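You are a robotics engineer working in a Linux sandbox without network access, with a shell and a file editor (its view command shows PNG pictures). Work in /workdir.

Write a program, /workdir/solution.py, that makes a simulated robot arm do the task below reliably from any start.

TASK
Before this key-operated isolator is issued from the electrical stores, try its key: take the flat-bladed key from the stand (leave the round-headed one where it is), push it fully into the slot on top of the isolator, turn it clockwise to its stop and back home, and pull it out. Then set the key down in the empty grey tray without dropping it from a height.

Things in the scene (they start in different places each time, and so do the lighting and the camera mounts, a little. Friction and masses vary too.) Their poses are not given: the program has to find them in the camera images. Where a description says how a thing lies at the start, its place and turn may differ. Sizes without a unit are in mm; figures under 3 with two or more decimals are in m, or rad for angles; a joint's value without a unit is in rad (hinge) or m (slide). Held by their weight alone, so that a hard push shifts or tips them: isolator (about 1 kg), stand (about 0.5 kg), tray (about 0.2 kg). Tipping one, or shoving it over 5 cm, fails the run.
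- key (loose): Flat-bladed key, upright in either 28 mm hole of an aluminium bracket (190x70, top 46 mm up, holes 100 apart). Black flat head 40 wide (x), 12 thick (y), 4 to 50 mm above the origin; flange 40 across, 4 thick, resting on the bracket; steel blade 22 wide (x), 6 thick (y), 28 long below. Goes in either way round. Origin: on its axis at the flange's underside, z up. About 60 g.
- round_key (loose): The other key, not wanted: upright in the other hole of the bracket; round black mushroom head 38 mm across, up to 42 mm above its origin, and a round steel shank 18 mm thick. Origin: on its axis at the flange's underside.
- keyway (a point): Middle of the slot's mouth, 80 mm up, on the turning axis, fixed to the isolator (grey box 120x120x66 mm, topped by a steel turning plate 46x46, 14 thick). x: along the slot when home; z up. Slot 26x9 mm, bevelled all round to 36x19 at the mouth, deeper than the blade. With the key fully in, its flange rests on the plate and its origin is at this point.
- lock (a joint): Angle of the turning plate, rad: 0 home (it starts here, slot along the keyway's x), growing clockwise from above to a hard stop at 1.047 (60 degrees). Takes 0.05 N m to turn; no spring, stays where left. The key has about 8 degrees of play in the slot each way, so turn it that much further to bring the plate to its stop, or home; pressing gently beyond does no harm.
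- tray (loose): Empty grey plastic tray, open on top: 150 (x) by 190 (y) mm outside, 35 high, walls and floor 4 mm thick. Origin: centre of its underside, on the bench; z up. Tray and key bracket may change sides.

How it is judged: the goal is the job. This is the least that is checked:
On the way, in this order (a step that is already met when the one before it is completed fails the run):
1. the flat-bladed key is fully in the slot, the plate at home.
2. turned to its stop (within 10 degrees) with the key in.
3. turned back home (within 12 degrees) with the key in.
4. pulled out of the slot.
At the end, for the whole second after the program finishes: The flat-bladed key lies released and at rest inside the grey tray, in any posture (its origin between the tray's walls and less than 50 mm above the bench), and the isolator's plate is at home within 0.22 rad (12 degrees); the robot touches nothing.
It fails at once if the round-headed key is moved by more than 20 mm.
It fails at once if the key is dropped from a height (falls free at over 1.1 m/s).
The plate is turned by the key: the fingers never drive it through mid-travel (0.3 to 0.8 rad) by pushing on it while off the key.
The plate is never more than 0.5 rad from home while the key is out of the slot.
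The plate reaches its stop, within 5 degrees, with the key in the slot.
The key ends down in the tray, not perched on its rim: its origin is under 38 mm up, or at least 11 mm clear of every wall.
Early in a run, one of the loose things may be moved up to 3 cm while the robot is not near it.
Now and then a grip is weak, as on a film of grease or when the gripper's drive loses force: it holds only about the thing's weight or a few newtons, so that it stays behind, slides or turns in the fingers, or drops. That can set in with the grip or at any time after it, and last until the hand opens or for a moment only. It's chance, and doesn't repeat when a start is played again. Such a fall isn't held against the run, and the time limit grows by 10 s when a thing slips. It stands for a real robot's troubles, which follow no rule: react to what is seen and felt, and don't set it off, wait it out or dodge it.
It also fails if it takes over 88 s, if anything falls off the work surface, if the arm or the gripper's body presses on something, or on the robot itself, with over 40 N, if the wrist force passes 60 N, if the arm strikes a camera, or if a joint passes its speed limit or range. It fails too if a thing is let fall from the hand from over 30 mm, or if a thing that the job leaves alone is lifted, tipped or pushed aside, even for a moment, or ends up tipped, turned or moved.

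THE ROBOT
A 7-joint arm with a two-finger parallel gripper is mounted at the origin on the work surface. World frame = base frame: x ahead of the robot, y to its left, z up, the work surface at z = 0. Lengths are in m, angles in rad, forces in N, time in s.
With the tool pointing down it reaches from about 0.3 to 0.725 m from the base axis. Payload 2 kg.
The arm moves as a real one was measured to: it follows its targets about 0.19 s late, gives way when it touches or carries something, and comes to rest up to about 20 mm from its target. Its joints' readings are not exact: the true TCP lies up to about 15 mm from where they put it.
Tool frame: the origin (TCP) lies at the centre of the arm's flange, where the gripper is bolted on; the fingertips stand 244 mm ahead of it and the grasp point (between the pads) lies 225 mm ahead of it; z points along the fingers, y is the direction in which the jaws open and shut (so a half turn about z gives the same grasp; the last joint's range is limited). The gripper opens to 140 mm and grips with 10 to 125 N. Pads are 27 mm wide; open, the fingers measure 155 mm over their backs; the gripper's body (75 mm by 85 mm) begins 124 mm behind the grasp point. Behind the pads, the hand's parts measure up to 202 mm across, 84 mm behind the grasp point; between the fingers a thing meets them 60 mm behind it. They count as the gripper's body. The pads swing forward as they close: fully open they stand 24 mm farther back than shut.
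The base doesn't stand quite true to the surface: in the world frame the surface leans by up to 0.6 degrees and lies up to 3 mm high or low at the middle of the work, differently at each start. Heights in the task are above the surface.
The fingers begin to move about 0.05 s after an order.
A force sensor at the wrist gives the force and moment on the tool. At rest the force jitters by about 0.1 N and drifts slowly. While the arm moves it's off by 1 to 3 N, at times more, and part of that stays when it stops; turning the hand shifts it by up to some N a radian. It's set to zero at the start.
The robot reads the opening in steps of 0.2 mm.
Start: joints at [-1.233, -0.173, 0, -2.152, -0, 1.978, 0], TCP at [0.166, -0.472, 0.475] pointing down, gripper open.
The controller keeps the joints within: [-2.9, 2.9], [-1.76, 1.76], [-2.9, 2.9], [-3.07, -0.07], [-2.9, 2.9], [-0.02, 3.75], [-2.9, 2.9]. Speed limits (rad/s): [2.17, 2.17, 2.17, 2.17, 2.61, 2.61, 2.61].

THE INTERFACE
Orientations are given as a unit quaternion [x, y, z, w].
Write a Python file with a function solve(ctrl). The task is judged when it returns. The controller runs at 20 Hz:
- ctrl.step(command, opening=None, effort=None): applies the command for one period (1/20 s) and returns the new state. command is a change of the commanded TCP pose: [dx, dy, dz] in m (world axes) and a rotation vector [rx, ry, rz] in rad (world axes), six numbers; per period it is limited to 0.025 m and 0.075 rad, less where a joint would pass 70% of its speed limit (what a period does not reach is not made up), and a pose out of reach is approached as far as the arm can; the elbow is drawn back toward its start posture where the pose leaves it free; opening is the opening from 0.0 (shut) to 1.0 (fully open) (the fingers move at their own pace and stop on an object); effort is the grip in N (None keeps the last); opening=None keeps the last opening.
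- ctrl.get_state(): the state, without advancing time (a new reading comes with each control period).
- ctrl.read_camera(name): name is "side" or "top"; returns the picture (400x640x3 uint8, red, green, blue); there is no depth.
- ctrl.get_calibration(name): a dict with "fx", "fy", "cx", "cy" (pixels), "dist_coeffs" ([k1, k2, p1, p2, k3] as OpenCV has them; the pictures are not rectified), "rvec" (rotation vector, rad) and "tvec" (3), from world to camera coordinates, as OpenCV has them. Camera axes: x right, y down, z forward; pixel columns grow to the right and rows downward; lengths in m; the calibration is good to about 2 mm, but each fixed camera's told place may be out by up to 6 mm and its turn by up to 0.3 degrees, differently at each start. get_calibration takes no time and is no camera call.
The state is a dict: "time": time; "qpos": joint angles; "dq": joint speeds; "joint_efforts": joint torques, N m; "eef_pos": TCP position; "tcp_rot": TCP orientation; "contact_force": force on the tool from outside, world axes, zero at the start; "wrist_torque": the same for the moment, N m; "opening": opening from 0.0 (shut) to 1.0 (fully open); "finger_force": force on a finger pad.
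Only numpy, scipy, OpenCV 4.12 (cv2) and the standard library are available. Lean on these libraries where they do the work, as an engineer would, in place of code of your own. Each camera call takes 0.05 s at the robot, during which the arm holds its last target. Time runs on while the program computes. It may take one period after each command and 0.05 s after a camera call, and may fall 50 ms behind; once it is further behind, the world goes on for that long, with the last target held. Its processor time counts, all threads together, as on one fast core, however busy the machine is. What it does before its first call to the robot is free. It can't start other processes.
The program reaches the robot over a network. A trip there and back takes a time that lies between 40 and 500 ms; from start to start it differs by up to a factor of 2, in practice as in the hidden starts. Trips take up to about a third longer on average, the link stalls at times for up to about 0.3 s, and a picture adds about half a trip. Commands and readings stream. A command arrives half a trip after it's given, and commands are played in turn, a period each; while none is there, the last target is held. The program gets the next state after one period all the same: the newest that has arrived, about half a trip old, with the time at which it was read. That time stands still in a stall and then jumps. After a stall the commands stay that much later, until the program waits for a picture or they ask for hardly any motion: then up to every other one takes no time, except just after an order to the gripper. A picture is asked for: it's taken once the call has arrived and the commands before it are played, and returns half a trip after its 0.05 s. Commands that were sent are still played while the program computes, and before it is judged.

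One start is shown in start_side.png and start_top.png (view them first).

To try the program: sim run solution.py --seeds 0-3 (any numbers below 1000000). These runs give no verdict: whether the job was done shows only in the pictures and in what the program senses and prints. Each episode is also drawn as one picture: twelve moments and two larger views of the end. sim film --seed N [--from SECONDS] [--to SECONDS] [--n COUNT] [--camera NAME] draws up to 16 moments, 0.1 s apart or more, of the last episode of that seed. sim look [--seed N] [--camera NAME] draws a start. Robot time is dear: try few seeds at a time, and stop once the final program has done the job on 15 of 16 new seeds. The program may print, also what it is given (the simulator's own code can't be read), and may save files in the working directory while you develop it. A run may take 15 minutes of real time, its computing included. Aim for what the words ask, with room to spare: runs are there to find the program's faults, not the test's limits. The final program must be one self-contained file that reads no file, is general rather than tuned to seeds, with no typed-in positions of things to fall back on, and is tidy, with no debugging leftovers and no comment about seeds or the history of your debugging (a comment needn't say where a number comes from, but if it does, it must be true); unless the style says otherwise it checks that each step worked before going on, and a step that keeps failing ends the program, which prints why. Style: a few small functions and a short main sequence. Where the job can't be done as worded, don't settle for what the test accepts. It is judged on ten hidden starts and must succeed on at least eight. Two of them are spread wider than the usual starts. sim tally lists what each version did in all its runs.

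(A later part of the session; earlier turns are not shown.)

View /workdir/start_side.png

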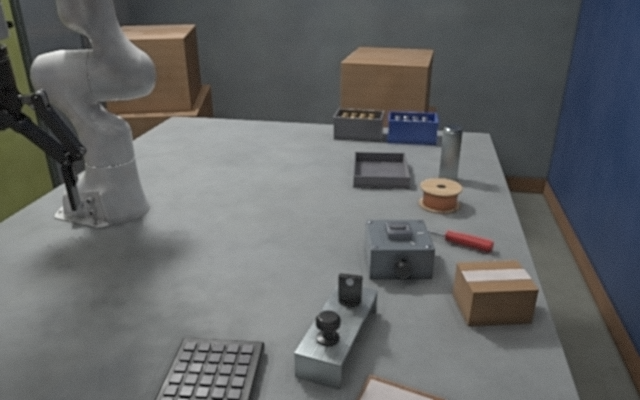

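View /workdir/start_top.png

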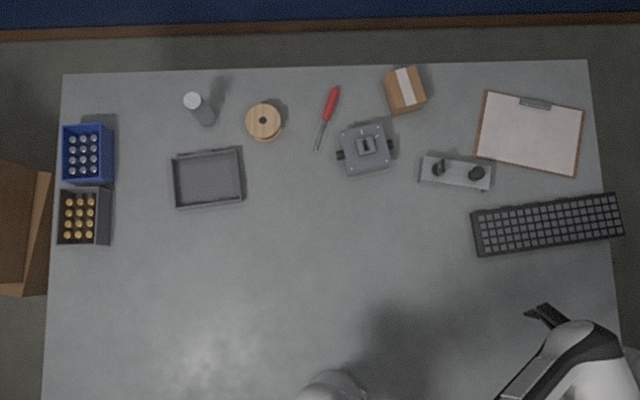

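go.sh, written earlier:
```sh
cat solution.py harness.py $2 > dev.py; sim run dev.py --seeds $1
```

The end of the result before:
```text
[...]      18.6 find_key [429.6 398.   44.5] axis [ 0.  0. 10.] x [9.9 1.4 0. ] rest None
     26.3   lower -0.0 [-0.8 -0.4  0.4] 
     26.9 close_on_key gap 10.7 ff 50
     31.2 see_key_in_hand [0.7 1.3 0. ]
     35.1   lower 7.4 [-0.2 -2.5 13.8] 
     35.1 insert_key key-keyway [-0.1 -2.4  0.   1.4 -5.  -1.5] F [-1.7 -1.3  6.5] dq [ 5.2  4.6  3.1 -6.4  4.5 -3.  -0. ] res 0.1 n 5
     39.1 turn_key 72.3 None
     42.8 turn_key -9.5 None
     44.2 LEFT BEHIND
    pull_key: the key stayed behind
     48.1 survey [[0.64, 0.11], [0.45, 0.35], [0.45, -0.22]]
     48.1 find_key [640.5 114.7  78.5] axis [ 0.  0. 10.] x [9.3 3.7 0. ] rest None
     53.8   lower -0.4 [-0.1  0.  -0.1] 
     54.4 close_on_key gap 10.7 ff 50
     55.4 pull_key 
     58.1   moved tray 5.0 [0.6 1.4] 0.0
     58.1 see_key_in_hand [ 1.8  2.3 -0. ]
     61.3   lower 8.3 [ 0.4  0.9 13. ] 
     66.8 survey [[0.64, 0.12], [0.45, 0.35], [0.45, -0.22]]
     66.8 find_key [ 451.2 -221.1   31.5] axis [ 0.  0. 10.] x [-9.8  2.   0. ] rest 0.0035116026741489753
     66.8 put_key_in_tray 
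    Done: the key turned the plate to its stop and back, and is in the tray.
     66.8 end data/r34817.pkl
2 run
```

```bash
cd /workdir && cat solution.py
```

```bash
cd /workdir && sim tally; cat go.sh; cat end.py
```

```text
"""Tries the flat-bladed key in the isolator and sets it down in the tray.

Things are found by fitting their outlines to the edges in both pictures. The errors of the joint
readings and of the camera mounts are estimated from sightings of the hand; contacts are felt at the wrist.
"""
import itertools
from collections import deque, namedtuple

import cv2
import numpy as np
from scipy.optimize import least_squares
from scipy.spatial.transform import Rotation

MM = 1e-3
DEG = np.pi / 180
X, Y, Z = np.eye(3)


class StepFailed(Exception):
    """A check failed; the step may be tried again."""


class GiveUp(Exception):
    """The job can't go on."""


# ---------------------------------------------------------------- poses

def frame(position=(0, 0, 0), rotvec=(0, 0, 0)):
    pose = np.eye(4)
    pose[:3, :3] = cv2.Rodrigues(np.array(rotvec, float))[0]
    pose[:3, 3] = position
    return pose


def moved(pose, shift=(0, 0, 0), turn=(0, 0, 0)):
    """The pose shifted, and turned about its own origin, in world axes."""
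    result = frame(pose[:3, 3] + shift, turn)
    result[:3, :3] = result[:3, :3] @ pose[:3, :3]
    return result


def at_height(pose, z):
    return moved(pose, (z - pose[2, 3]) * Z)


def difference(goal, pose):
    return np.r_[goal[:3, 3] - pose[:3, 3], Rotation.from_matrix(goal[:3, :3] @ pose[:3, :3].T).as_rotvec()]


def distance(pose, other):
    return np.linalg.norm(pose[:3, 3] - other[:3, 3])


def apply(pose, points):
    return points @ pose[:3, :3].T + pose[:3, 3]


def heading(pose):
    return np.arctan2(pose[1, 0], pose[0, 0])


def bearing(vector):
    return np.arctan2(vector[1], vector[0])


def nearest_half_turn(angle, to):
    return to + (angle - to + np.pi / 2) % np.pi - np.pi / 2


def outside(points, pose, length, width):
    """How far points lie outside a rectangle (mm by mm) in a pose's xy plane; negative inside."""
    return (np.abs(apply(np.linalg.inv(pose), points)[..., :2]) - np.array([length, width]) * MM / 2).max(-1)


# ---------------------------------------------------------------- shapes (mm)

Part = namedtuple("Part", "points dark")  # convex; a dark part is darker than what surrounds it


def box(length, width, bottom, top, dark=False, y=0.0):
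    corners = itertools.product((-length / 2, length / 2), (y - width / 2, y + width / 2), {bottom, top})
    return Part(np.array(list(corners)) * MM, dark)


def cylinder(diameter, bottom, top, sides=16):
    angles = np.linspace(0, 2 * np.pi, sides, endpoint=False)
    rim = [(diameter / 2 * np.cos(a), diameter / 2 * np.sin(a), z) for a in angles for z in {bottom, top}]
    return Part(np.array(rim) * MM, True)


def finger_parts(opening):
    """The pads, and the links above them, in the hand's frame."""
    tip = -19 + 100 * (1 - np.cos(np.arcsin(0.7 * opening - 0.049)))
    y = 70 * opening + 3.75
    return ([box(27, 7.5, tip, tip + 45, True, side * y) for side in (-1, 1)],
            [box(40, 24, tip + 42, tip + 140, True, side * (y + 4)) for side in (-1, 1)])


# The keys' silhouettes show a little smaller than their nominal sizes.
KEY = [cylinder(37, 0, 4), box(37, 9, 4, 48, dark=True), box(37, 9, 48, 48)]
WHOLE_KEY = [box(22, 6, -28, 0)] + KEY[:2]
ROUND_KEY = [cylinder(35, 0, 4), cylinder(15, 4, 28), cylinder(36, 28, 39)]
WRIST_CAP = [cylinder(66, 0, 0, sides=24)]

# height: of the origin above the bench; rectangles: as seen from above, at about rim height;
# marks: dark parts that tell it apart from above; surface: height at which a key would lie on it.
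Kind = namedtuple("Kind", "name parts marks height rectangles rim surface")
ISOLATOR = Kind("isolator", [box(120, 120, -80, -14), box(120, 120, -14, -14), box(46, 46, -14, 0), box(46, 46, 0, 0)],
                [box(28, 11, -4, -4, dark=True)], 80 * MM, [(120, 120), (46, 46), (28, 11)], 74 * MM, 66 * MM)
GLANDS = (28, 166)  # footprint of the isolator's two cable glands
ANY_KEYS = [Part(cylinder(36, 0, 42).points + side * 50 * MM * Y, True) for side in (1, -1)]
STAND = Kind("stand", [box(70, 6, -46, 0, y=92), box(70, 6, -46, 0, y=-92), box(70, 190, 0, 0)] + ANY_KEYS,
             ANY_KEYS, 46 * MM, [(70, 190)], 46 * MM, 46 * MM)
TRAY = Kind("tray", [box(150, 190, 0, 35), box(150, 190, 35, 35), box(142, 182, 35, 35)],
            [], 0.0, [(146, 186)], 35 * MM, 4 * MM)


# ---------------------------------------------------------------- fitting outlines to pictures

class Camera:
    def __init__(self, calibration):
        self.matrix = np.array([[calibration["fx"], 0, calibration["cx"]],
                                [0, calibration["fy"], calibration["cy"]], [0, 0, 1]])
        self.undistortion = cv2.initUndistortRectifyMap(
            self.matrix, np.array(calibration["dist_coeffs"]), None, self.matrix, (640, 400), cv2.CV_32FC1)
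        self.told = self.pose = frame(calibration["tvec"], calibration["rvec"])

    def view(self, picture):
        grey = cv2.cvtColor(picture.astype(np.float32), cv2.COLOR_RGB2GRAY)
        return View(self, cv2.GaussianBlur(cv2.remap(grey, *self.undistortion, cv2.INTER_CUBIC), (0, 0), 0.5))

    def project(self, points):
        rays = apply(self.pose, points) @ self.matrix.T
        return rays[..., :2] / rays[..., 2:]

    def pixel(self, pose):
        return self.project(pose[:3, 3])

    def ray(self, pixel):
        inverse = np.linalg.inv(self.pose)
        return inverse[:3, 3], inverse[:3, :3] @ np.linalg.solve(self.matrix, np.r_[pixel, 1])

    def across(self):
        """The two world directions that lie across the line of sight."""
        return self.pose[:2, :3]


class View:
    """An undistorted grey picture, and its gradient in linear light scaled to the local brightness."""

    def __init__(self, camera, grey):
        self.camera, self.grey = camera, grey
        light, scale = grey ** 2, 16 * (cv2.GaussianBlur(grey, (0, 0), 4) + 5)
        self.gradient = np.dstack([cv2.Sobel(light, -1, 1, 0) / scale, cv2.Sobel(light, -1, 0, 1) / scale])

    def change_since(self, before, offsets):
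        """A view that is an even grey of 100 wherever nothing has changed, or has only shifted by an offset."""
        ratios = np.array([(self.grey + 5) / (cv2.warpAffine(before.grey, np.c_[np.eye(2), offset], (640, 400)) + 5)
                           for offset in offsets])
        return View(self.camera, 100 * np.take_along_axis(ratios, np.abs(np.log(ratios)).argmin(0)[None], 0)[0])


def compress(gradient):
    """Lets faint edges count next to strong ones."""
    return gradient / np.sqrt(np.abs(gradient) + 2)


def outline(camera, parts, pose, cover=()):
    """Visible points on the parts' outlines, with their picture normals, edge numbers and darkness.

    A part is hidden by those listed after it and by the cover; dark parts merge into one silhouette.
    """
    everything = list(parts) + list(cover)
    hulls = []
    for part in everything:
        pixels = camera.project(apply(pose, part.points))
        order = cv2.convexHull(pixels.astype(np.float32), returnPoints=False).ravel()
        corners = pixels[order]
        sides = np.roll(corners, -1, 0) - corners
        lengths = np.hypot(*sides.T) + 1e-9
        hulls.append((part.points[order], corners, sides[:, ::-1] * (1, -1) / lengths[:, None], lengths))
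    rows = []
    for i, part in enumerate(parts):
        vertices, _, normals, lengths = hulls[i]
        counts = np.round(lengths / 2).astype(int)
        edge = np.repeat(np.arange(len(counts)), counts)
        share = (np.arange(len(edge)) - np.searchsorted(edge, edge) + 0.5) / counts[edge]
        points = vertices[edge] + share[:, None] * (np.roll(vertices, -1, 0) - vertices)[edge]
        beyond = camera.project(apply(pose, points)) + 0.5 * normals[edge]
        visible = np.ones(len(edge), bool)
        for j, (_, corners, outward, _) in enumerate(hulls):
            if j > i or (j < i and part.dark and everything[j].dark):
                visible &= (beyond @ outward.T - (corners * outward).sum(1)).max(1) > 0
        rows.append(np.c_[points, normals[edge], 100 * i + edge, np.full(len(edge), part.dark)][visible])
    rows = np.vstack(rows)
    return rows[:, :3], rows[:, 3:5], rows[:, 5], rows[:, 6] > 0


def edge_support(view, shape, pose, twists):
    """How well the picture's edges bear out an outline, for each small (shift, turn) of the pose."""
    points, normals, edge, dark = shape
    if len(points) == 0:
        return np.zeros(len(twists))
    rotations = Rotation.from_rotvec(twists[:, 3:]).as_matrix() @ pose[:3, :3]
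    world = points @ rotations.transpose(0, 2, 1) + (pose[:3, 3] + twists[:, None, :3])
    gradient = cv2.remap(view.gradient, view.camera.project(world).astype(np.float32), None, cv2.INTER_CUBIC)
    response = compress(gradient[..., 0] * normals[:, 0] + gradient[..., 1] * normals[:, 1])
    starts = np.flatnonzero(np.diff(edge, prepend=-1))
    sums = np.add.reduceat(response, starts, axis=1)
    return np.where(dark[starts], sums, np.abs(sums)).sum(1) / len(points)


def shifts(reach, *axes):
    """Freedoms for fit(): (twist per step, steps each way)."""
    return [(np.r_[axis, 0, 0, 0] * 2 * MM, round(reach / (2 * MM))) for axis in axes]


def turns(reach, *axes, step=2.5 * DEG):
    return [(np.r_[0, 0, 0, axis] * step, round(reach / step)) for axis in axes]


Fit = namedtuple("Fit", "support pose")


def fit(views, parts, pose, freedoms, cover=(), levels=4):
    """The pose near the given one that the views support best, by a grid search that zooms in."""
    basis = np.array([twist for twist, _ in freedoms])
    ranges = [range(-steps, steps + 1) for _, steps in freedoms]
    for level in range(levels):
        if level < 2:
            shapes = [outline(view.camera, parts, pose, cover) for view in views]
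        twists = np.array(list(itertools.product(*ranges))) @ basis / 2 ** level
        support = np.mean([edge_support(view, shape, pose, twists) for view, shape in zip(views, shapes)], 0)
        twist = twists[support.argmax()]
        pose = moved(pose, twist[:3], twist[3:])
        ranges = [(-1, 0, 1)] * len(basis)
    return Fit(support.max(), pose)


def best(fits, least=-np.inf, name=""):
    found = max(fits, key=lambda item: item.support, default=None)
    if found is None or found.support < least:
        raise StepFailed(f"{name} is not to be seen")
    return found


def candidates(top, kind, count=5):
    """The poses within the arm's reach where a thing's rectangles show best from above."""
    cell, half = 3 * MM, 190
    grid = np.array([[cell, 0, -half * cell], [0, cell, -half * cell], [0, 0, 0], [0, 0, 1]])
    plain = cv2.blur(np.float32(np.linalg.norm(top.gradient, axis=2) < 3), (41, 41)) > 0.24
    found = []
    for yaw in np.arange(-88, 90, 4) * DEG:
        to_world = frame((0.5, 0, kind.rim), yaw * Z) @ grid
        plan = cv2.warpPerspective(top.grey, top.camera.matrix @ top.camera.pose[:3] @ to_world, (2 * half, 2 * half),
                                   flags=cv2.INTER_LINEAR | cv2.WARP_INVERSE_MAP)
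        slopes = [compress(cv2.Sobel(plan, -1, 0, 1) / 8), compress(cv2.Sobel(plan, -1, 1, 0) / 8)]
        score = np.zeros_like(plan)
        for length, width in np.array(kind.rectangles) * MM / cell:
            for axis, window, gap in ((0, (round(length), 1), width), (1, (1, round(width)), length)):
                line = np.sqrt(np.abs(cv2.blur(slopes[axis], window)))
                score += np.roll(line, round(gap / 2), axis) + np.roll(line, -round(gap / 2), axis)
        if kind is STAND:
            spots = cv2.GaussianBlur(plan, (0, 0), 9) / (cv2.GaussianBlur(plan, (0, 0), 3) + 10)
            gap = round(50 * MM / cell)
            score += 6 * np.clip(np.minimum(np.roll(spots, gap, 0), np.roll(spots, -gap, 0)) - 1, 0, 0.5)
        rows, columns = np.nonzero((score == cv2.dilate(score, np.ones((15, 15)))) & (score > 0.5 * score.max()))
        places = np.c_[columns, rows, np.ones(len(rows))] @ to_world[:3].T
        u, v = np.clip(top.camera.project(places), 0, (639, 399)).astype(int).T
        plausible = (np.abs(np.hypot(*places.T[:2]) - 0.54) < 0.26) & (places[:, 0] > 0.2) & plain[v, u]
        found += zip(score[rows, columns][plausible], places[plausible], itertools.repeat(yaw))
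    chosen = []
    for _, place, yaw in sorted(found, key=lambda item: -item[0]):
        pose = at_height(frame(place, yaw * Z), kind.height)
        if all(distance(pose, other) > 15 * MM or abs(np.sin(yaw - heading(other))) > 0.5 for other in chosen):
            chosen.append(pose)
            if len(chosen) == count:
                break
    return chosen


# A thing as the cameras saw it; its pose follows from the latest calibration.
Sighting = namedtuple("Sighting", "top_pixel side_pixel height yaw")


def detect(top, side, kind, near=None):
    """Finds a thing from above, anywhere or near a pose, and confirms it from the side."""
    found = []
    for guess in (candidates(top, kind) if near is None
                  else [fit([top], kind.parts + kind.marks, near, shifts(36 * MM, X, Y), levels=1).pose]):
        above = fit([top], kind.parts + kind.marks, guess, shifts(4 * MM, X, Y) + turns(2.5 * DEG, Z))
        beside = fit([side], kind.parts, above.pose, shifts(20 * MM, *side.camera.across()))
        sighting = Sighting(top.camera.pixel(above.pose), side.camera.pixel(beside.pose), kind.height,
                            heading(above.pose))
        marked = fit([top], kind.marks, above.pose, shifts(2 * MM, X, Y), levels=1).support if kind.marks else 3
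        found.append((above.support * beside.support * np.clip(marked / 3, 0, 1), sighting))
    support, sighting = max(found, key=lambda item: item[0], default=(0, None))
    if support < 2.5 and near is None:
        raise StepFailed(f"the {kind.name} is not to be seen")
    return sighting


def upright_key(views, pose):
    """The flat key standing near a pose, at any turn."""
    rough = best(fit(views, KEY, frame(pose[:3, 3], yaw * Z), shifts(8 * MM, X, Y), levels=1)
                 for yaw in np.arange(-75, 91, 15) * DEG)
    return fit(views, KEY, rough.pose, shifts(2 * MM, X, Y) + turns(10 * DEG, Z, step=5 * DEG))


def key_in_stand(views, stand):
    """The flat key in whichever hole fits best with the round key in the other."""
    holes = [stand @ frame(side * 50 * MM * Y) for side in (-1, 1)]
    flat = [upright_key(views, hole) for hole in holes]
    other = [fit(views, ROUND_KEY, hole, shifts(6 * MM, X, Y)) for hole in holes]
    return flat[int(flat[1].support + other[0].support > flat[0].support + other[1].support)]


# How a fallen key comes to rest: on flange and head, on flange and blade, on the head's edge.
LYING = [frame(20 * MM * Z, 107 * DEG * X), frame(17 * MM * Z, 59 * DEG * X), frame(20 * MM * Z, 90 * DEG * Y)]
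ON_BLADE = frame(28 * MM * Z)  # as it may stay when it is set down


def weigh_by_darkening(found, changes):
    """Scales a fit of the key by how much of its head covers what has turned dark."""
    head = apply(found.pose, np.array(list(itertools.product((-14, -5, 5, 14), [0], (8, 17, 26, 35, 44)))) * MM)
< truncated lines 327-664 >
...ng(self):
        return self.arm.opening == 0 and self.arm.gap() > 7 * MM


def retry(step, job, *arguments):
    for _ in range(TRIES):
        try:
            return step(job, *arguments)
        except StepFailed as reason:
            print(f"{step.__name__}: {reason}")
    raise GiveUp(f"{step.__name__} failed {TRIES} times")


def travel(job, goal, opening=None):
    """Rises to travel height if need be, then goes to a pose; stops if the key is lost on the way."""
    arm, carrying = job.arm, job.holding()
    if arm.goal[2, 3] < TRAVEL - 25 * MM:
        arm.move(at_height(arm.goal, TRAVEL))
    if arm.move(goal, opening, until=lambda: carrying and not job.holding()):
        raise StepFailed("the key has left the hand")


def hover(job, goal):
    """Goes to a pose and gives the side view of it."""
    travel(job, goal)
    job.arm.settle(5 * MM)
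    return job.scene.look(job.scene.side)


def survey(job):
    """Finds the things from the lookout; the first time, it calibrates on the fingers too."""
    scene = job.scene
    travel(job, job.lookout, None if job.holding() else OPEN)
    job.arm.settle(10 * MM)
    views = [scene.look(scene.top), scene.look(scene.side)]
    later = scene.look(scene.top)
    near = {name: scene.place(thing) for name, thing in scene.things.items() if job.taken and not job.holding()}
    things = {kind.name: detect(*views, kind, near.get(kind.name)) for kind in (ISOLATOR, STAND)}
    for kind in (ISOLATOR, STAND):
        if scene.has_moved(views[0], later, kind, things[kind.name]):
            raise StepFailed(f"the {kind.name} moved between the pictures")
    scene.things.update(things)
    if not scene.arm_sightings:
        if not all([scene.note_fingers(view, 26 * MM) for view in views]):
            scene.arm_sightings.clear()
            job.lookout = moved(job.lookout, (-10 * MM, 40 * MM, 0))
            raise StepFailed("the fingers are not to be seen")
        scene.calibrate("soft_l1")
    scene.find_tray(views, near.get(TRAY.name))
    job.views = None if job.holding() else views


def find_key(job, expected=None):
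    """The key's pose, and the height of what it rests on (None if it stands in its hole or the slot).

    A fit near the expected pose is preferred to a somewhat better one elsewhere.
    """
    scene = job.scene
    if job.views is None:
        survey(job)
    views, job.views = job.views, None
    stand = scene.pose(STAND)
    if not job.taken:
        found = best([key_in_stand(views, stand)], 1.8, "the key")
        job.before, job.hole = (views, dict(scene.things)), Fit(found.support, np.linalg.inv(stand) @ found.pose)
        return found.pose, None
    found = upright_key(views, stand @ job.hole.pose)
    if found.support > 0.75 * job.hole.support:
        return found.pose, None
    changes = scene.changes(views, *job.before)
    in_slot = weigh_by_darkening(upright_key(views, scene.keyway()), changes[1:])
    places = [(Fit(in_slot.support, scene.keyway()), None)] + scene.find_loose_keys(views, changes)
    found, rest = max(places, key=lambda place: place[0].support
                      * (2 if expected is not None and distance(place[0].pose, expected) < 80 * MM else 1))
    return best([found], 1.0, "the key").pose, rest


def close_on_key(job, grasp=GRASP, widths=(12,)):
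    """Closes the fingers on one of the key's widths (mm), a second time if the grip has no force."""
    arm = job.arm
    opening, wide = arm.opening, arm.gap()
    for again in (True, False):
        arm.wait(0.5, 0.0, GRIP)
        for _ in range(20):
            gap = arm.gap()
            arm.wait(0.15)
            if abs(arm.gap() - gap) < 0.3 * MM and gap < wide - 3 * MM:
                break
        if not again or arm.state["finger_force"] > GRIP / 2:
            break
        print("close_on_key: the grip is weak")
        arm.wait(0.7, opening)
    arm.relax()
    job.grasp, job.upright = grasp, grasp is GRASP
    if not any(-4 - width / 10 < gap / MM - width < 4 for width in widths):
        arm.wait(0.5, opening)
        raise StepFailed(f"the fingers closed to {gap / MM:.0f} mm, not on the key")


def reach_down(job, goal):
    """Brings the open fingers down around the key."""
    arm = job.arm
    arm.move(moved(goal, 45 * MM * Z), until=lambda: arm.presses(TOUCH))
    arm.settle(2 * MM)
    if arm.presses(TOUCH) or arm.lower(goal, 8, speed=0.06) > 6:
        arm.move(at_height(arm.goal, TRAVEL))
        raise StepFailed("the fingers met something on the way down to the key")


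def regrip(job):
    """Lets go of the key in the slot and takes it afresh."""
    arm = job.arm
    arm.wait(0.6, OPEN)
    arm.move(frame(job.seat[:3, 3], heading(arm.goal) * Z) @ GRASP)
    arm.settle(2 * MM)
    close_on_key(job)


def see_key_in_hand(job, side, parts=WHOLE_KEY):
    """Measures how a key that was taken upright sits between the pads, where it can slide and swing."""
    if not job.holding():
        raise StepFailed("the key has left the hand")
    if not job.upright:
        return
    hand = job.arm.hand()
    key = hand @ np.linalg.inv(GRASP)
    fingers = [Part(apply(GRASP, part.points), True) for part in sum(finger_parts(job.arm.state["opening"]), [])]
    sliding = shifts(14 * MM, hand[:3, 0]) + shifts(24 * MM, hand[:3, 2])
    straight = fit([side], parts, key, sliding, fingers)
    swung = fit([side], parts, key, sliding + turns(30 * DEG, hand[:3, 1], step=6 * DEG), fingers)
    job.grasp = np.linalg.inv(swung.pose if swung.support > 1.2 * straight.support else straight.pose) @ hand


def has_slipped(job):
    """Whether the grip has lost force, or the key has slid or swung."""
    slip = difference(job.grasp, GRASP)
    return (not job.holding() or job.arm.state["finger_force"] < GRIP / 2
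            or np.abs(slip[[0, 2]]).max() > 6 * MM or abs(slip[4]) > 6 * DEG)


def lift_key(job, speed):
    job.arm.relax()
    job.arm.move(at_height(job.arm.goal, TRAVEL), speed=speed)
    if not job.holding():
        raise StepFailed("the key stayed behind")


def take_upright_key(job, key):
    """Takes the key from the stand or the slot, refining the calibration just above it."""
    scene = job.scene
    sighting = Sighting(scene.top.pixel(key), None, key[2, 3] - scene.bench_height(key[:3, 3]), heading(key))
    side = hover(job, moved(key, 75 * MM * Z) @ GRASP)
    if not job.taken and scene.follow(side, STAND) > job.stand_tolerance:
        job.stand_tolerance *= 2
        raise StepFailed("the stand has been moved")
    scene.note_fingers(side, 8 * MM)
    scene.note_cap()
    scene.calibrate()
    key = scene.place(sighting)
    reach_down(job, key @ GRASP)
    close_on_key(job)
    job.taken = True
    lift_key(job, 0.08)


def across_head(key, rest, yaw, lean=0.0):
    """The hand's pose across a fallen key's head, at a heading near yaw and leaning away from the blade."""
    axis = bearing(key[:3, 2])
    tips = apply(key, 22 * MM * Z)
    tips[2] = rest + (3 + 13.5 * np.sin(lean)) * MM
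    hinge = np.array([-np.sin(axis), np.cos(axis), 0])
    return moved(frame(tips, nearest_half_turn(axis, yaw) * Z), turn=lean * hinge) @ frame(19 * MM * Z)


def end_to_end(key, rest, yaw):
    """The hand's pose with a pad at each end of a fallen key, at a heading near yaw."""
    return at_height(frame(apply(key, 11 * MM * Z), nearest_half_turn(bearing(key[:3, 2]) + np.pi / 2, yaw) * Z),
                     rest + 17 * MM)


def fallen_grasps(scene, key, rest):
    """Hand poses and openings for a fallen key: across its head first, unless that leaves the fingers less room."""
    def room(grasp):
        pose, opening = grasp
        swept = np.vstack([box(30, share * (140 * opening + 26), -19, -19).points for share in (0.3, 0.65, 1)])
        return min(scene.room(apply(pose, swept)), 5 * MM)

    yaw = bearing(key[:3, 3])
    return sorted([(across_head(key, rest, yaw), WIDE_OPEN), (end_to_end(key, rest, yaw), 0.7)], key=room, reverse=True)


def lift_fallen_key(job, key, rest):
    arm = job.arm
    close_on_key(job, np.linalg.inv(key) @ arm.hand(), (76,) if arm.opening > WIDE_OPEN else (12, 40))
    job.clearance = arm.hand()[2, 3] - rest
    lift_key(job, 0.15)


def fetch_key(job, key, rest):
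    """Gets the key into the hand from wherever it was found."""
    if rest is None or key[2, 2] > 0.9:
        take_upright_key(job, frame(key[:3, 3], nearest_half_turn(heading(key), 0) * Z))
    else:
        goal, opening = fallen_grasps(job.scene, key, rest)[job.reaches % 2]
        job.reaches += 1
        travel(job, at_height(goal, TRAVEL - 15 * MM), opening)
        reach_down(job, goal)
        lift_fallen_key(job, key, rest)


def lay_down(arm, goal):
    """Lowers the hand until the key, expected to touch at the given pose, is felt to rest on something."""
    arm.move(moved(goal, 14 * MM * Z), speed=0.12)
    arm.settle(3 * MM, patience=0.8)
    for depth in (12 * MM, 18 * MM, 24 * MM):
        if arm.lower(moved(goal, -depth * Z), 4, speed=0.025) > 2:
            return arm.relax()
    raise StepFailed("the key was not felt to touch down")


def stand_key_up(job):
    """Lays a fallen key in the clearing, takes it again with the hand leaning, and swings its blade down.

    It is laid so that, over the isolator, the hand will lean towards the arm's base and stay within reach.
    """
    arm, scene = job.arm, job.scene
    keyway, outward, rest = scene.keyway(), bearing(CLEARING), scene.bench_height(CLEARING)
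    head = outward + np.copysign(np.pi / 2, keyway[:3, 1] @ keyway[:3, 3])
    hand = moved(arm.goal, CLEARING - arm.goal[:3, 3], (head - bearing(job.key()[:3, 2])) * Z)
    travel(job, at_height(hand, TRAVEL))
    lay_down(arm, at_height(hand, rest + job.clearance))
    key, rest = job.key(), arm.hand()[2, 3] - job.clearance
    arm.wait(0.5, arm.state["opening"] + 0.2)
    arm.move(moved(arm.goal, 40 * MM * Z))
    arm.move(moved(across_head(key, rest, heading(hand), LEAN), 50 * MM * Z), WIDE_OPEN)
    side = scene.look(scene.side)
    reach_down(job, across_head(key, rest, heading(arm.goal), LEAN))
    lift_fallen_key(job, key, rest)
    seen = key_in_profile(side, key, rest, LYING[:2] if arm.gap() > 25 * MM else LYING[2:])
    if seen[:3, 0] @ CLEARING < 0:
        seen = seen @ frame(rotvec=np.pi * Z)
    job.grasp = np.linalg.inv(seen) @ key @ job.grasp


def push_in(job):
    """Pushes the blade into the slot; gives how far the flange stays above the plate."""
    arm, scene = job.arm, job.scene
    keyway = scene.keyway() @ frame(SEARCH[job.misses] * Y)
    arm.move(moved(keyway, (BLADE + 9 * MM) * Z) @ job.grasp)
    arm.settle(1.5 * MM)
    arm.lower(moved(keyway, -10 * MM * Z) @ job.grasp, 12, speed=0.03)
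    arm.relax(PRESS / 2)
    height = job.key()[2, 3]
    if has_slipped(job):
        see_key_in_hand(job, scene.look(scene.side), KEY)
    return max(height, job.key()[2, 3]) - keyway[2, 3]


def retake_from_above(job):
    """Changes the leaning grip on the key in the slot for an upright one."""
    arm = job.arm
    arm.relax()
    arm.wait(0.5, WIDE_OPEN)
    arm.move(moved(arm.goal, 50 * MM * Z))
    reach_down(job, job.seat @ GRASP)
    close_on_key(job)


def insert_key(job):
    """Brings the key from wherever it is fully into the slot."""
    arm, scene = job.arm, job.scene
    if not job.holding():
        fetch_key(job, *find_key(job))
    if job.key()[2, 2] < 0.7:
        stand_key_up(job)
    side = hover(job, moved(scene.keyway(), (BLADE + 32 * MM) * Z) @ job.grasp)
    if job.upright:
        scene.follow(side, ISOLATOR)
        scene.note_cap()
        scene.calibrate()
    see_key_in_hand(job, side)
    proud = push_in(job)
    if proud > (8 if job.upright else 11) * MM:
        job.misses += 1
        if job.upright:
            survey(job)
        raise StepFailed(f"the key stopped {proud / MM:.0f} mm above its seat")
    if job.upright:
        job.seat = at_height(job.key(), scene.keyway()[2, 3])
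        job.grasp = np.linalg.inv(job.seat) @ arm.hand()
    else:
        job.seat = scene.keyway()
        retake_from_above(job)


def turn_key(job, angle, direction):
    """Turns the key until the plate's end of travel, expected at the given clockwise angle, is felt."""
    arm = job.arm
    home = heading(job.scene.keyway())

    def turned(beyond):
        key = arm.goal @ np.linalg.inv(job.grasp)
        return moved(key, turn=(home - angle - direction * beyond - heading(key)) * Z) @ job.grasp

    def passed():
        return direction * ((home - angle - heading(job.key()) + np.pi) % (2 * np.pi) - np.pi)

    if has_slipped(job):
        regrip(job)
    arm.relax(PRESS)
    arm.move(turned(2 * DEG))
    arm.wait(0.3)
    torques, felt = [], False
    for beyond in np.arange(2, 19, 0.3) * DEG:
        arm.goal = turned(beyond)
        arm.step()
        torques.append(direction * arm.state["wrist_torque"][2])
        felt = passed() > PLAY and min(torques[-2:]) > np.percentile(torques, 30) + 0.05
        if felt:
            break
    firm = job.holding() and arm.gap() < 12.5 * MM
    arm.move(turned(passed() - PLAY))
    if not (felt and firm):
        regrip(job)
        raise StepFailed("no stop was felt" if firm else "the key twisted in the fingers")


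def pull_key(job):
    """Pulls the key out of the slot, taking it afresh if it slips or stays behind."""
    if not job.holding():
        return fetch_key(job, *find_key(job))
    if has_slipped(job):
        regrip(job)
    lift_key(job, 0.06)


def in_tray(job, key):
    return outside(key[:3, 3], job.scene.pose(TRAY), 142, 182) < 0


def put_key_in_tray(job):
    """Lowers the key on to the tray's floor, lets go slowly and looks that it is there."""
    arm, scene = job.arm, job.scene
    if not job.holding():
        key, rest = find_key(job)
        if in_tray(job, key):
            return
        fetch_key(job, key, rest)
    side = hover(job, at_height(scene.pose(TRAY), TRAVEL))
    scene.follow(side, TRAY)
    see_key_in_hand(job, side)
    floor = moved(scene.pose(TRAY), 4 * MM * Z)
    lay_down(arm, moved(floor, BLADE * Z) @ job.grasp if job.upright else moved(floor, job.clearance * Z))
    for opening in arm.state["opening"] + np.linspace(0, 0.45 if job.upright else 0.2, 20):
        arm.step(opening)
    arm.wait(0.3)
    arm.move(at_height(arm.goal, TRAVEL), speed=0.1)
    if arm.state["time"] > LAST_LOOK:
        print("No time is left to look at the key in the tray.")
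    elif not in_tray(job, find_key(job, floor)[0]):
        raise StepFailed("the key is not in the tray")


def solve(ctrl):
    job = Job(ctrl)
    try:
        retry(survey, job)
        retry(insert_key, job)
        retry(turn_key, job, STOP, 1)
        retry(turn_key, job, 0.0, -1)
        retry(pull_key, job)
        retry(put_key_in_tray, job)
        print("Done: the key turned the plate to its stop and back, and is in the tray.")
    except GiveUp as reason:
        print("Stopped:", reason)
```

```text
versions 1-6: 34 runs
version 7, dev.py: 1 runs, on seeds 1; peak wrist force 24 N, highest fall 49 mm, largest shift of a thing to be left alone 20 mm
version 8, dev.py: 1 runs, on seeds 1; peak wrist force 2 N, highest fall 48 mm, largest shift of a thing to be left alone 0 mm
version 9, dev.py: 1 runs, on seeds 1; peak wrist force 14 N, highest fall 63 mm, largest shift of a thing to be left alone 0 mm
version 10, dev.py: 1 runs, on seeds 8; peak wrist force 21 N, highest fall 0 mm, largest shift of a thing to be left alone 0 mm
version 11, dev.py: 2 runs, on seeds 8-9; peak wrist force 17 N, highest fall 96 mm, largest shift of a thing to be left alone 0 mm
version 12, dev.py: 2 runs, on seeds 10-11; peak wrist force 17 N, highest fall 76 mm, largest shift of a thing to be left alone 1 mm
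version 13, dev.py: 2 runs, on seeds 10-11; peak wrist force 17 N, highest fall 97 mm, largest shift of a thing to be left alone 1 mm
version 14, dev.py: 2 runs, on seeds 11-12; peak wrist force 9 N, highest fall 97 mm, largest shift of a thing to be left alone 0 mm
version 15, dev.py: 2 runs, on seeds 11-12; peak wrist force 60 N, highest fall 97 mm, largest shift of a thing to be left alone 0 mm
version 16, dev.py: 2 runs, on seeds 11-12; peak wrist force 18 N, highest fall 109 mm, largest shift of a thing to be left alone 0 mm
version 17, dev.py: 8 runs, on seeds 20-27; peak wrist force 14 N, highest fall 0 mm, largest shift of a thing to be left alone 0 mm
version 18, dev.py: 2 runs, on seeds 13-14; peak wrist force 18 N, highest fall 0 mm, largest shift of a thing to be left alone 0 mm
The program as it stands hasn't run.
cat solution.py harness.py $2 > dev.py; sim run dev.py --seeds $1
from rp import *
import sys
T=[]
for f in sys.argv[1:]:
    d=load(f)
    for k in (TRAY,ISOLATOR):
      for sh in d['shots'][-2:]:
        job,v=restore(d,sh)
        T.append(tile(v,[(k.parts[-1:],job.scene.pose(k))],w=90,s=5 if len(sys.argv)<6 else 3))
grid(T,4 if len(sys.argv)<6 else 8)
```

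```bash
cd /workdir && sed -n 325,668p solution.py
```

```text
    """Scales a fit of the key by how much of its head covers what has turned dark."""
    head = apply(found.pose, np.array(list(itertools.product((-14, -5, 5, 14), [0], (8, 17, 26, 35, 44)))) * MM)
    levels = [cv2.remap(view.grey, view.camera.project(head)[None].astype(np.float32), None, cv2.INTER_LINEAR)
              for view in changes]
    return Fit(found.support * np.clip((95 - np.array(levels)) / 25, 0, 1).mean(), found.pose)


def loose_key(views, changes, spot, postures):
    """The key at rest with its head near a spot on a level surface."""
    rough = []
    for posture, yaw in itertools.product(postures, np.arange(0, 360, 20) * DEG):
        pose = frame(spot, yaw * Z) @ posture
        pose = moved(pose, -22 * MM * pose[:3, 2] * (1, 1, 0))
        rough.append(weigh_by_darkening(fit(changes, WHOLE_KEY, pose, shifts(12 * MM, X, Y), levels=1), changes))
    freedoms = shifts(4 * MM, X, Y) + turns(10 * DEG, Z, step=5 * DEG)
    return best(weigh_by_darkening(fit(views + changes, WHOLE_KEY, found.pose, freedoms), changes)
                for found in sorted(rough, key=lambda found: -found.support)[:8])


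def key_in_profile(side, key, rest, postures):
    """Tells from the side how a key lies whose place and direction are known."""
    fits = []
    for posture in postures:
        pose = frame((*key[:2, 3], rest), (bearing(key[:3, 2]) - bearing(posture[:3, 2])) * Z) @ posture
        fits.append(fit([side], WHOLE_KEY, pose, shifts(12 * MM, pose[:3, 2] * (1, 1, 0)) + shifts(4 * MM, Z)))
    return best(fits).pose


def dark_spots(change):
    """Pixels at the middle of the key-sized patches that have darkened, darkest first."""
    level = cv2.GaussianBlur(cv2.morphologyEx(change.grey, cv2.MORPH_CLOSE, np.ones((5, 5))), (0, 0), 5)
    rows, columns = np.nonzero((level == cv2.erode(level, np.ones((21, 21)))) & (level < 90))
    return np.c_[columns, rows][np.argsort(level[rows, columns])]


# ---------------------------------------------------------------- arm

PERIOD = 0.05
TOUCH, FORCE_LIMIT = 10.0, 28.0  # N: more than the sensor's own error; more than any step needs
LINKS = [(0, 0.333, 0), (0, 0, -1), (0, 0.316, 1), (0.0825, 0, 1), (-0.0825, 0.384, -1), (0, 0, 1), (0.088, 0.107, 1)]
HAND = frame((0, 0, 0.225), np.pi * X)  # on the flange: at the grasp point, z pointing back up the fingers
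CAP = frame((0.0886, 0.07, 0), -np.pi / 2 * X) @ frame(rotvec=0.2 * Y)  # on link 6

# How the arm gives way and sticks (N/m, N m/rad, N m), matched to its logged motion.
TOOL_STIFFNESS = np.diag([400.0] * 3 + [15.0] * 3)
JOINT_STIFFNESS = np.diag([40.0, 30, 50, 25, 35, 25, 10])
JOINT_FRICTION = np.array([0.1, 0.85, 0.1, 0.8, 0.8, 0.55, 0.42])
JOINT_LOAD = np.array([0, -1.1, 0, 0.85, 0, -0.15, 0])


def link_frames(joints):
    """Frames of the seven links (modified Denavit-Hartenberg); the last is the flange."""
    poses = [np.eye(4)]
    for (a, d, twist), angle in zip(LINKS, joints):
        ca, sa, c, s = 1 - abs(twist), twist, np.cos(angle), np.sin(angle)
        poses.append(poses[-1] @ np.array([[c, -s, 0, a], [s * ca, c * ca, -sa, -sa * d],
                                           [s * sa, c * sa, ca, ca * d], [0, 0, 0, 1]]))
    return np.array(poses[1:])


def hand_frame(joints):
    return link_frames(joints)[-1] @ HAND


def cap_frame(joints):
    return link_frames(joints)[5] @ CAP


class Arm:
    """Steers the hand to self.goal, leading the commanded pose by what friction and load hold back."""

    def __init__(self, ctrl):
        self.ctrl = ctrl
        self.state = ctrl.get_state()
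        self.offsets = np.zeros(7)
        self.trim = np.zeros(7)
        self.opening = 1.0
        self.history = deque([self.state], 3)
        self.target = link_frames(self.state["qpos"])[-1]
        self.goal = self.hand()

    def hand(self):
        return hand_frame(self.state["qpos"] + self.offsets)

    def gap(self):
        return self.state["opening"] * 140 * MM

    def force(self):
        """The force on the hand, without the spikes of first contact."""
        return np.median([state["contact_force"] for state in self.history], 0)

    def presses(self, level):
        return np.linalg.norm(self.force()) > level

    def step(self, opening=None, effort=None, learn=False, guard=True):
        links = link_frames(self.state["qpos"])
        axes, flange = links[:, :3, 2], links[-1]
        jacobian = np.vstack([np.cross(axes, flange[:3, 3] - links[:, :3, 3]).T, axes.T])
        stiffness = jacobian.T @ TOOL_STIFFNESS @ jacobian + JOINT_STIFFNESS
        wanted = self.goal @ np.linalg.inv(self.hand()) @ flange
        inverse = np.linalg.pinv(jacobian)
        error = inverse @ difference(wanted, flange)
        if learn:
            self.trim += 1.5 * PERIOD * stiffness @ np.clip(error, -0.01, 0.01)
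        lead = jacobian @ np.linalg.solve(stiffness, JOINT_LOAD + JOINT_FRICTION * np.tanh(error / 0.002) + self.trim)
        command = difference(moved(wanted, lead[:3], lead[3:]), self.target)
        command /= max(1, np.linalg.norm(command[:3]) / 0.022, np.linalg.norm(command[3:]) / 0.065,
                       np.abs(inverse @ command).max() / 0.055)
        self.target = moved(self.target, command[:3], command[3:])
        self.opening = self.opening if opening is None else opening
        self.state = self.ctrl.step(command, opening, effort)
        if self.state["time"] > self.history[-1]["time"]:
            self.history.append(self.state)
        if guard and self.presses(FORCE_LIMIT):
            self.goal, self.trim = self.hand(), np.zeros(7)
            for _ in range(15):
                self.step(guard=False)
            raise StepFailed("the hand pressed too hard on something")

    def wait(self, seconds, opening=None, effort=None):
        for _ in range(round(seconds / PERIOD)):
            self.step(opening, effort)

    def move(self, goal, opening=None, speed=0.25, until=None):
        """Moves smoothly to a pose; true if the condition cut the move short."""
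        start = self.goal

        def swing(point):
            return (bearing(point) - bearing(start[:3, 3])) * Z

        # The hand's turn is reckoned relative to the arm's swing, which keeps the last joint in range.
        way = difference(moved(goal, turn=-swing(goal[:3, 3])), start)
        length = np.linalg.norm(way[:3])
        angle = max(np.linalg.norm(way[3:]), np.linalg.norm(way[3:] + swing(goal[:3, 3])))
        seconds = max(0.2, length / speed, 2.4 * np.sqrt(length), angle / 0.75)
        for u in np.linspace(0, 1, round(seconds / PERIOD) + 1)[1:]:
            part = way * u * u * (3 - 2 * u)
            self.goal = moved(moved(start, part[:3], part[3:]), turn=swing(start[:3, 3] + part[:3]))
            self.step(opening)
            if until and until():
                return True
        return False

    def settle(self, tolerance, patience=1.8):
        """Waits for the hand to come to rest at its goal, trimming out what error is left."""
        recent, ticks = [], 0
        for _ in range(round(2 * patience / PERIOD)):
            self.step(learn=ticks > 10 and not self.presses(TOUCH))
            recent, ticks = recent[-3:] + [self.hand()], ticks + 1
            error = distance(recent[-1], self.goal)
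            resting = ticks > 7 and distance(recent[0], recent[-1]) < 0.5 * MM
            if resting and error > 15 * MM and ticks > 15 and not self.presses(TOUCH / 2):
                # The controller has cut commands short, so its target lies where the arm is.
                self.target, ticks = link_frames(self.state["qpos"])[-1], 0
                self.trim[:] = 0
            elif (resting and error < tolerance) or ticks > patience / PERIOD:
                break

    def relax(self, press=0.0):
        """Stays where contact has put the hand, leaning down by the given distance."""
        self.goal = moved(self.goal, (self.hand() - self.goal)[:3, 3] - press * Z)

    def lower(self, goal, limit, speed):
        """Moves down to a pose until the upward force passes a limit; gives the force met."""
        zero = self.force()[2]
        self.move(goal, speed=speed, until=lambda: self.force()[2] - zero > limit)
        self.wait(0.55)
        return self.force()[2] - zero


# ---------------------------------------------------------------- scene

# Expected size of the unknowns: joint offsets, each camera's shift and turn, the bench's height and lean.
SPREAD = np.r_[[0.01] * 7, ([3 * MM] * 3 + [0.15 * DEG] * 3) * 2, 2 * MM, 0.3 * DEG, 0.3 * DEG]
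PIXEL_NOISE = 0.3
CLEARING = np.array([0.17, 0.48, 0])  # beside the arm's base, for taking hold of a fallen key


class Scene:
    """What has been seen, and the calibration that makes all sightings agree."""

    def __init__(self, ctrl, arm):
        self.ctrl, self.arm = ctrl, arm
        self.top, self.side = Camera(ctrl.get_calibration("top")), Camera(ctrl.get_calibration("side"))
        self.unknowns = np.zeros(len(SPREAD))
        self.bench = np.zeros(3)
        self.things = {}
        self.arm_sightings = []

    def look(self, camera):
        view = camera.view(self.ctrl.read_camera("top" if camera is self.top else "side"))
        self.arm.state = self.ctrl.get_state()
        return view

    def bench_height(self, point):
        return self.bench @ (1, point[0] - 0.55, point[1])

    def ground(self, camera, pixel, height):
        """The point at a height above the bench that a pixel shows."""
        origin, ray = camera.ray(pixel)
        point = origin
        for _ in range(3):
            point = origin + ray * (height + self.bench_height(point) - origin[2]) / ray[2]
        return point

    def place(self, sighting):
        return frame(self.ground(self.top, sighting.top_pixel, sighting.height), sighting.yaw * Z)

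    def pose(self, kind):
        return self.place(self.things[kind.name])

    def keyway(self):
        """The slot's pose, taken the way round that leaves the last joint room to turn it."""
        pose = self.pose(ISOLATOR)
        return frame(pose[:3, 3], nearest_half_turn(heading(pose), 30 * DEG) * Z)

    def note_arm(self, view, locate, parts, reach, cover=()):
        """Records where a view shows a part of the arm; true if it showed clearly."""
        joints = self.arm.state["qpos"]
        found = fit([view], parts, locate(joints + self.arm.offsets), shifts(reach, *view.camera.across()), cover)
        if found.support > 3:
            self.arm_sightings.append((view.camera, locate, joints, view.camera.pixel(found.pose)))
        return found.support > 3

    def note_fingers(self, view, reach):
        pads, links = finger_parts(self.arm.state["opening"])
        return self.note_arm(view, hand_frame, pads, reach, links)

    def note_cap(self):
        self.note_arm(self.look(self.top), cap_frame, WRIST_CAP, 12 * MM)

    def misfit(self, unknowns):
        """Adopts the unknowns (in units of their spread) and gives the weighted residuals."""
        self.arm.offsets, top, side, self.bench = np.split(unknowns * SPREAD, (7, 13, 19))
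        self.top.pose = frame(top[:3], top[3:]) @ self.top.told
        self.side.pose = frame(side[:3], side[3:]) @ self.side.told
        errors = [camera.pixel(locate(joints + self.arm.offsets)) - pixel
                  for camera, locate, joints, pixel in self.arm_sightings]
        errors += [weight * (self.side.pixel(self.pose(kind)) - self.things[kind.name].side_pixel)
                   for kind, weight in ((ISOLATOR, 1), (STAND, 0.5))]
        return np.r_[np.ravel(errors) / PIXEL_NOISE, unknowns]

    def calibrate(self, loss="cauchy"):
        self.unknowns = least_squares(self.misfit, self.unknowns, loss=loss, f_scale=3, ftol=1e-3, max_nfev=12).x
        self.misfit(self.unknowns)

    def find_tray(self, views, near=None):
        """Uses both calibrated views at once, as from above the tray's shadows pass for its walls."""
        rough = best((fit(views, TRAY.parts, guess, shifts(36 * MM, X, Y), levels=1)
                      for guess in (candidates(views[0], TRAY) if near is None else [near])), 1.5, "the tray")
        pose = fit(views, TRAY.parts, rough.pose, shifts(4 * MM, X, Y) + turns(5 * DEG, Z)).pose
        self.things[TRAY.name] = Sighting(self.top.pixel(pose), self.side.pixel(pose), TRAY.height, heading(pose))

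    def has_moved(self, top, later, kind, sighting):
        poses = [fit([view], kind.parts + kind.marks, self.place(sighting), shifts(30 * MM, X, Y)).pose
                 for view in (top, later)]
        return distance(*poses) > 2 * MM

    def follow(self, side, kind):
        """Updates a thing from a side view if it has been moved; gives the distance."""
        old, pose = self.things[kind.name], self.pose(kind)
        pixel = self.side.pixel(fit([side], kind.parts, pose, shifts(36 * MM, X, Y), levels=5).pose)
        if np.linalg.norm(pixel - old.side_pixel) < 0.6:
            return 0.0
        shift = self.ground(self.side, pixel, kind.height) - self.ground(self.side, old.side_pixel, kind.height)
        yaw = heading(fit([side], kind.parts, moved(pose, shift), shifts(4 * MM, X, Y) + turns(15 * DEG, Z)).pose)
        yaw = yaw if abs(yaw - old.yaw) > 4.5 * DEG else old.yaw  # small turns show poorly from the side
        self.things[kind.name] = Sighting(self.top.pixel(moved(pose, shift)), pixel, kind.height, yaw)
        return np.linalg.norm(shift)

    def changes(self, views, old_views, old_things):
        """What is new in each view, apart from things having been moved."""
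        moves = [np.subtract(self.things[name][:2], old[:2]) for name, old in old_things.items()]
        moves = np.array([np.zeros((2, 2))] + [move for move in moves if np.linalg.norm(move[0]) > 1])
        return [view.change_since(old, moves[:, i]) for i, (view, old) in enumerate(zip(views, old_views))]

    def find_loose_keys(self, views, changes):
        """Fits of the key wherever the bench has darkened, each with the height of what it would rest on."""
        found = []
        pixels = [pixel for pixel in dark_spots(changes[0]) if self.ground(self.top, pixel, 0)[0] > 0.25
                  or np.linalg.norm(self.ground(self.top, pixel, 0) - CLEARING) < 0.1]
        for pixel in pixels[:3]:
            for kind in (ISOLATOR, STAND, TRAY, None):
                spot = self.ground(self.top, pixel, (kind.surface if kind else 0) + 15 * MM) - 15 * MM * Z
                if kind is None or outside(spot, self.pose(kind), *kind.rectangles[0]) < 0:
                    count = 2 if self.shows_from_side(spot + 8 * MM * Z) else 1
                    postures = LYING + [ON_BLADE] if kind is TRAY else LYING
                    found.append((loose_key(views[:count], changes[:count], spot, postures), spot[2]))
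                    break
        return found

    def shows_from_side(self, point):
        sight = np.linspace(point, self.side.ray((0, 0))[0], 200)
        return all(np.all(outside(sight[sight[:, 2] < kind.surface], self.pose(kind), *kind.rectangles[0]) > 10 * MM)
                   for kind in (ISOLATOR, STAND))

    def room(self, points):
        """The least distance from the points to the things that stand higher than they are."""
        footprints = [(kind, kind.rectangles[0]) for kind in (ISOLATOR, STAND, TRAY)] + [(ISOLATOR, GLANDS)]
        return min((outside(points, self.pose(kind), *size).min() for kind, size in footprints
                    if kind.rim > points[:, 2].min() + 10 * MM), default=1.0)


# ---------------------------------------------------------------- the job

LOOKOUT = frame((0.34, -0.28, 0.18), 0.45 * X)  # clear of the work, with the fingers in sight of both cameras
TRAVEL = 0.185  # height of the grasp point between things
OPEN, WIDE_OPEN = 0.4, 0.52
GRIP = 50.0
GRASP = frame(31 * MM * Z)  # the hand in an upright key's frame
LEAN = 50 * DEG  # of the hand when it takes a fallen key in order to stand it up
BLADE = 28 * MM
PRESS = 10 * MM  # leaning on the key keeps it seated and steadies the isolator
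STOP, PLAY = 60 * DEG, 8 * DEG
LAST_LOOK = 77.0  # s; a look from the lookout begun later could overrun the time limit
TRIES = 5
SEARCH = np.array([0, 6, -6, 12, -12]) * MM  # across the slot, after each miss


class Job:
    def __init__(self, ctrl):
        self.arm = Arm(ctrl)
        self.scene = Scene(ctrl, self.arm)
        self.lookout = LOOKOUT
        self.stand_tolerance = 4 * MM  # how far the stand may seem to have moved without a new survey
        self.views = None  # from the lookout, until they are used
        self.before = None  # the views and sightings with the key still in the stand
        self.hole = None  # the fit of the key there, in the stand's frame
        self.taken = False  # whether the fingers have had the key
        self.seat = None  # the key's pose in the slot
        self.grasp = GRASP  # the hand in the key's frame
        self.upright = True  # whether the key was taken standing, by the flats of its head
        self.clearance = 0.0  # of the grasp point above what a fallen key lay on
        self.misses = 0  # of the slot
        self.reaches = 0  # for a fallen key

    def key(self):
        return self.arm.hand() @ np.linalg.inv(self.grasp)

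    def holding(self):
        return self.arm.opening == 0 and self.arm.gap() > 7 * MM


def retry(step, job, *arguments):
```

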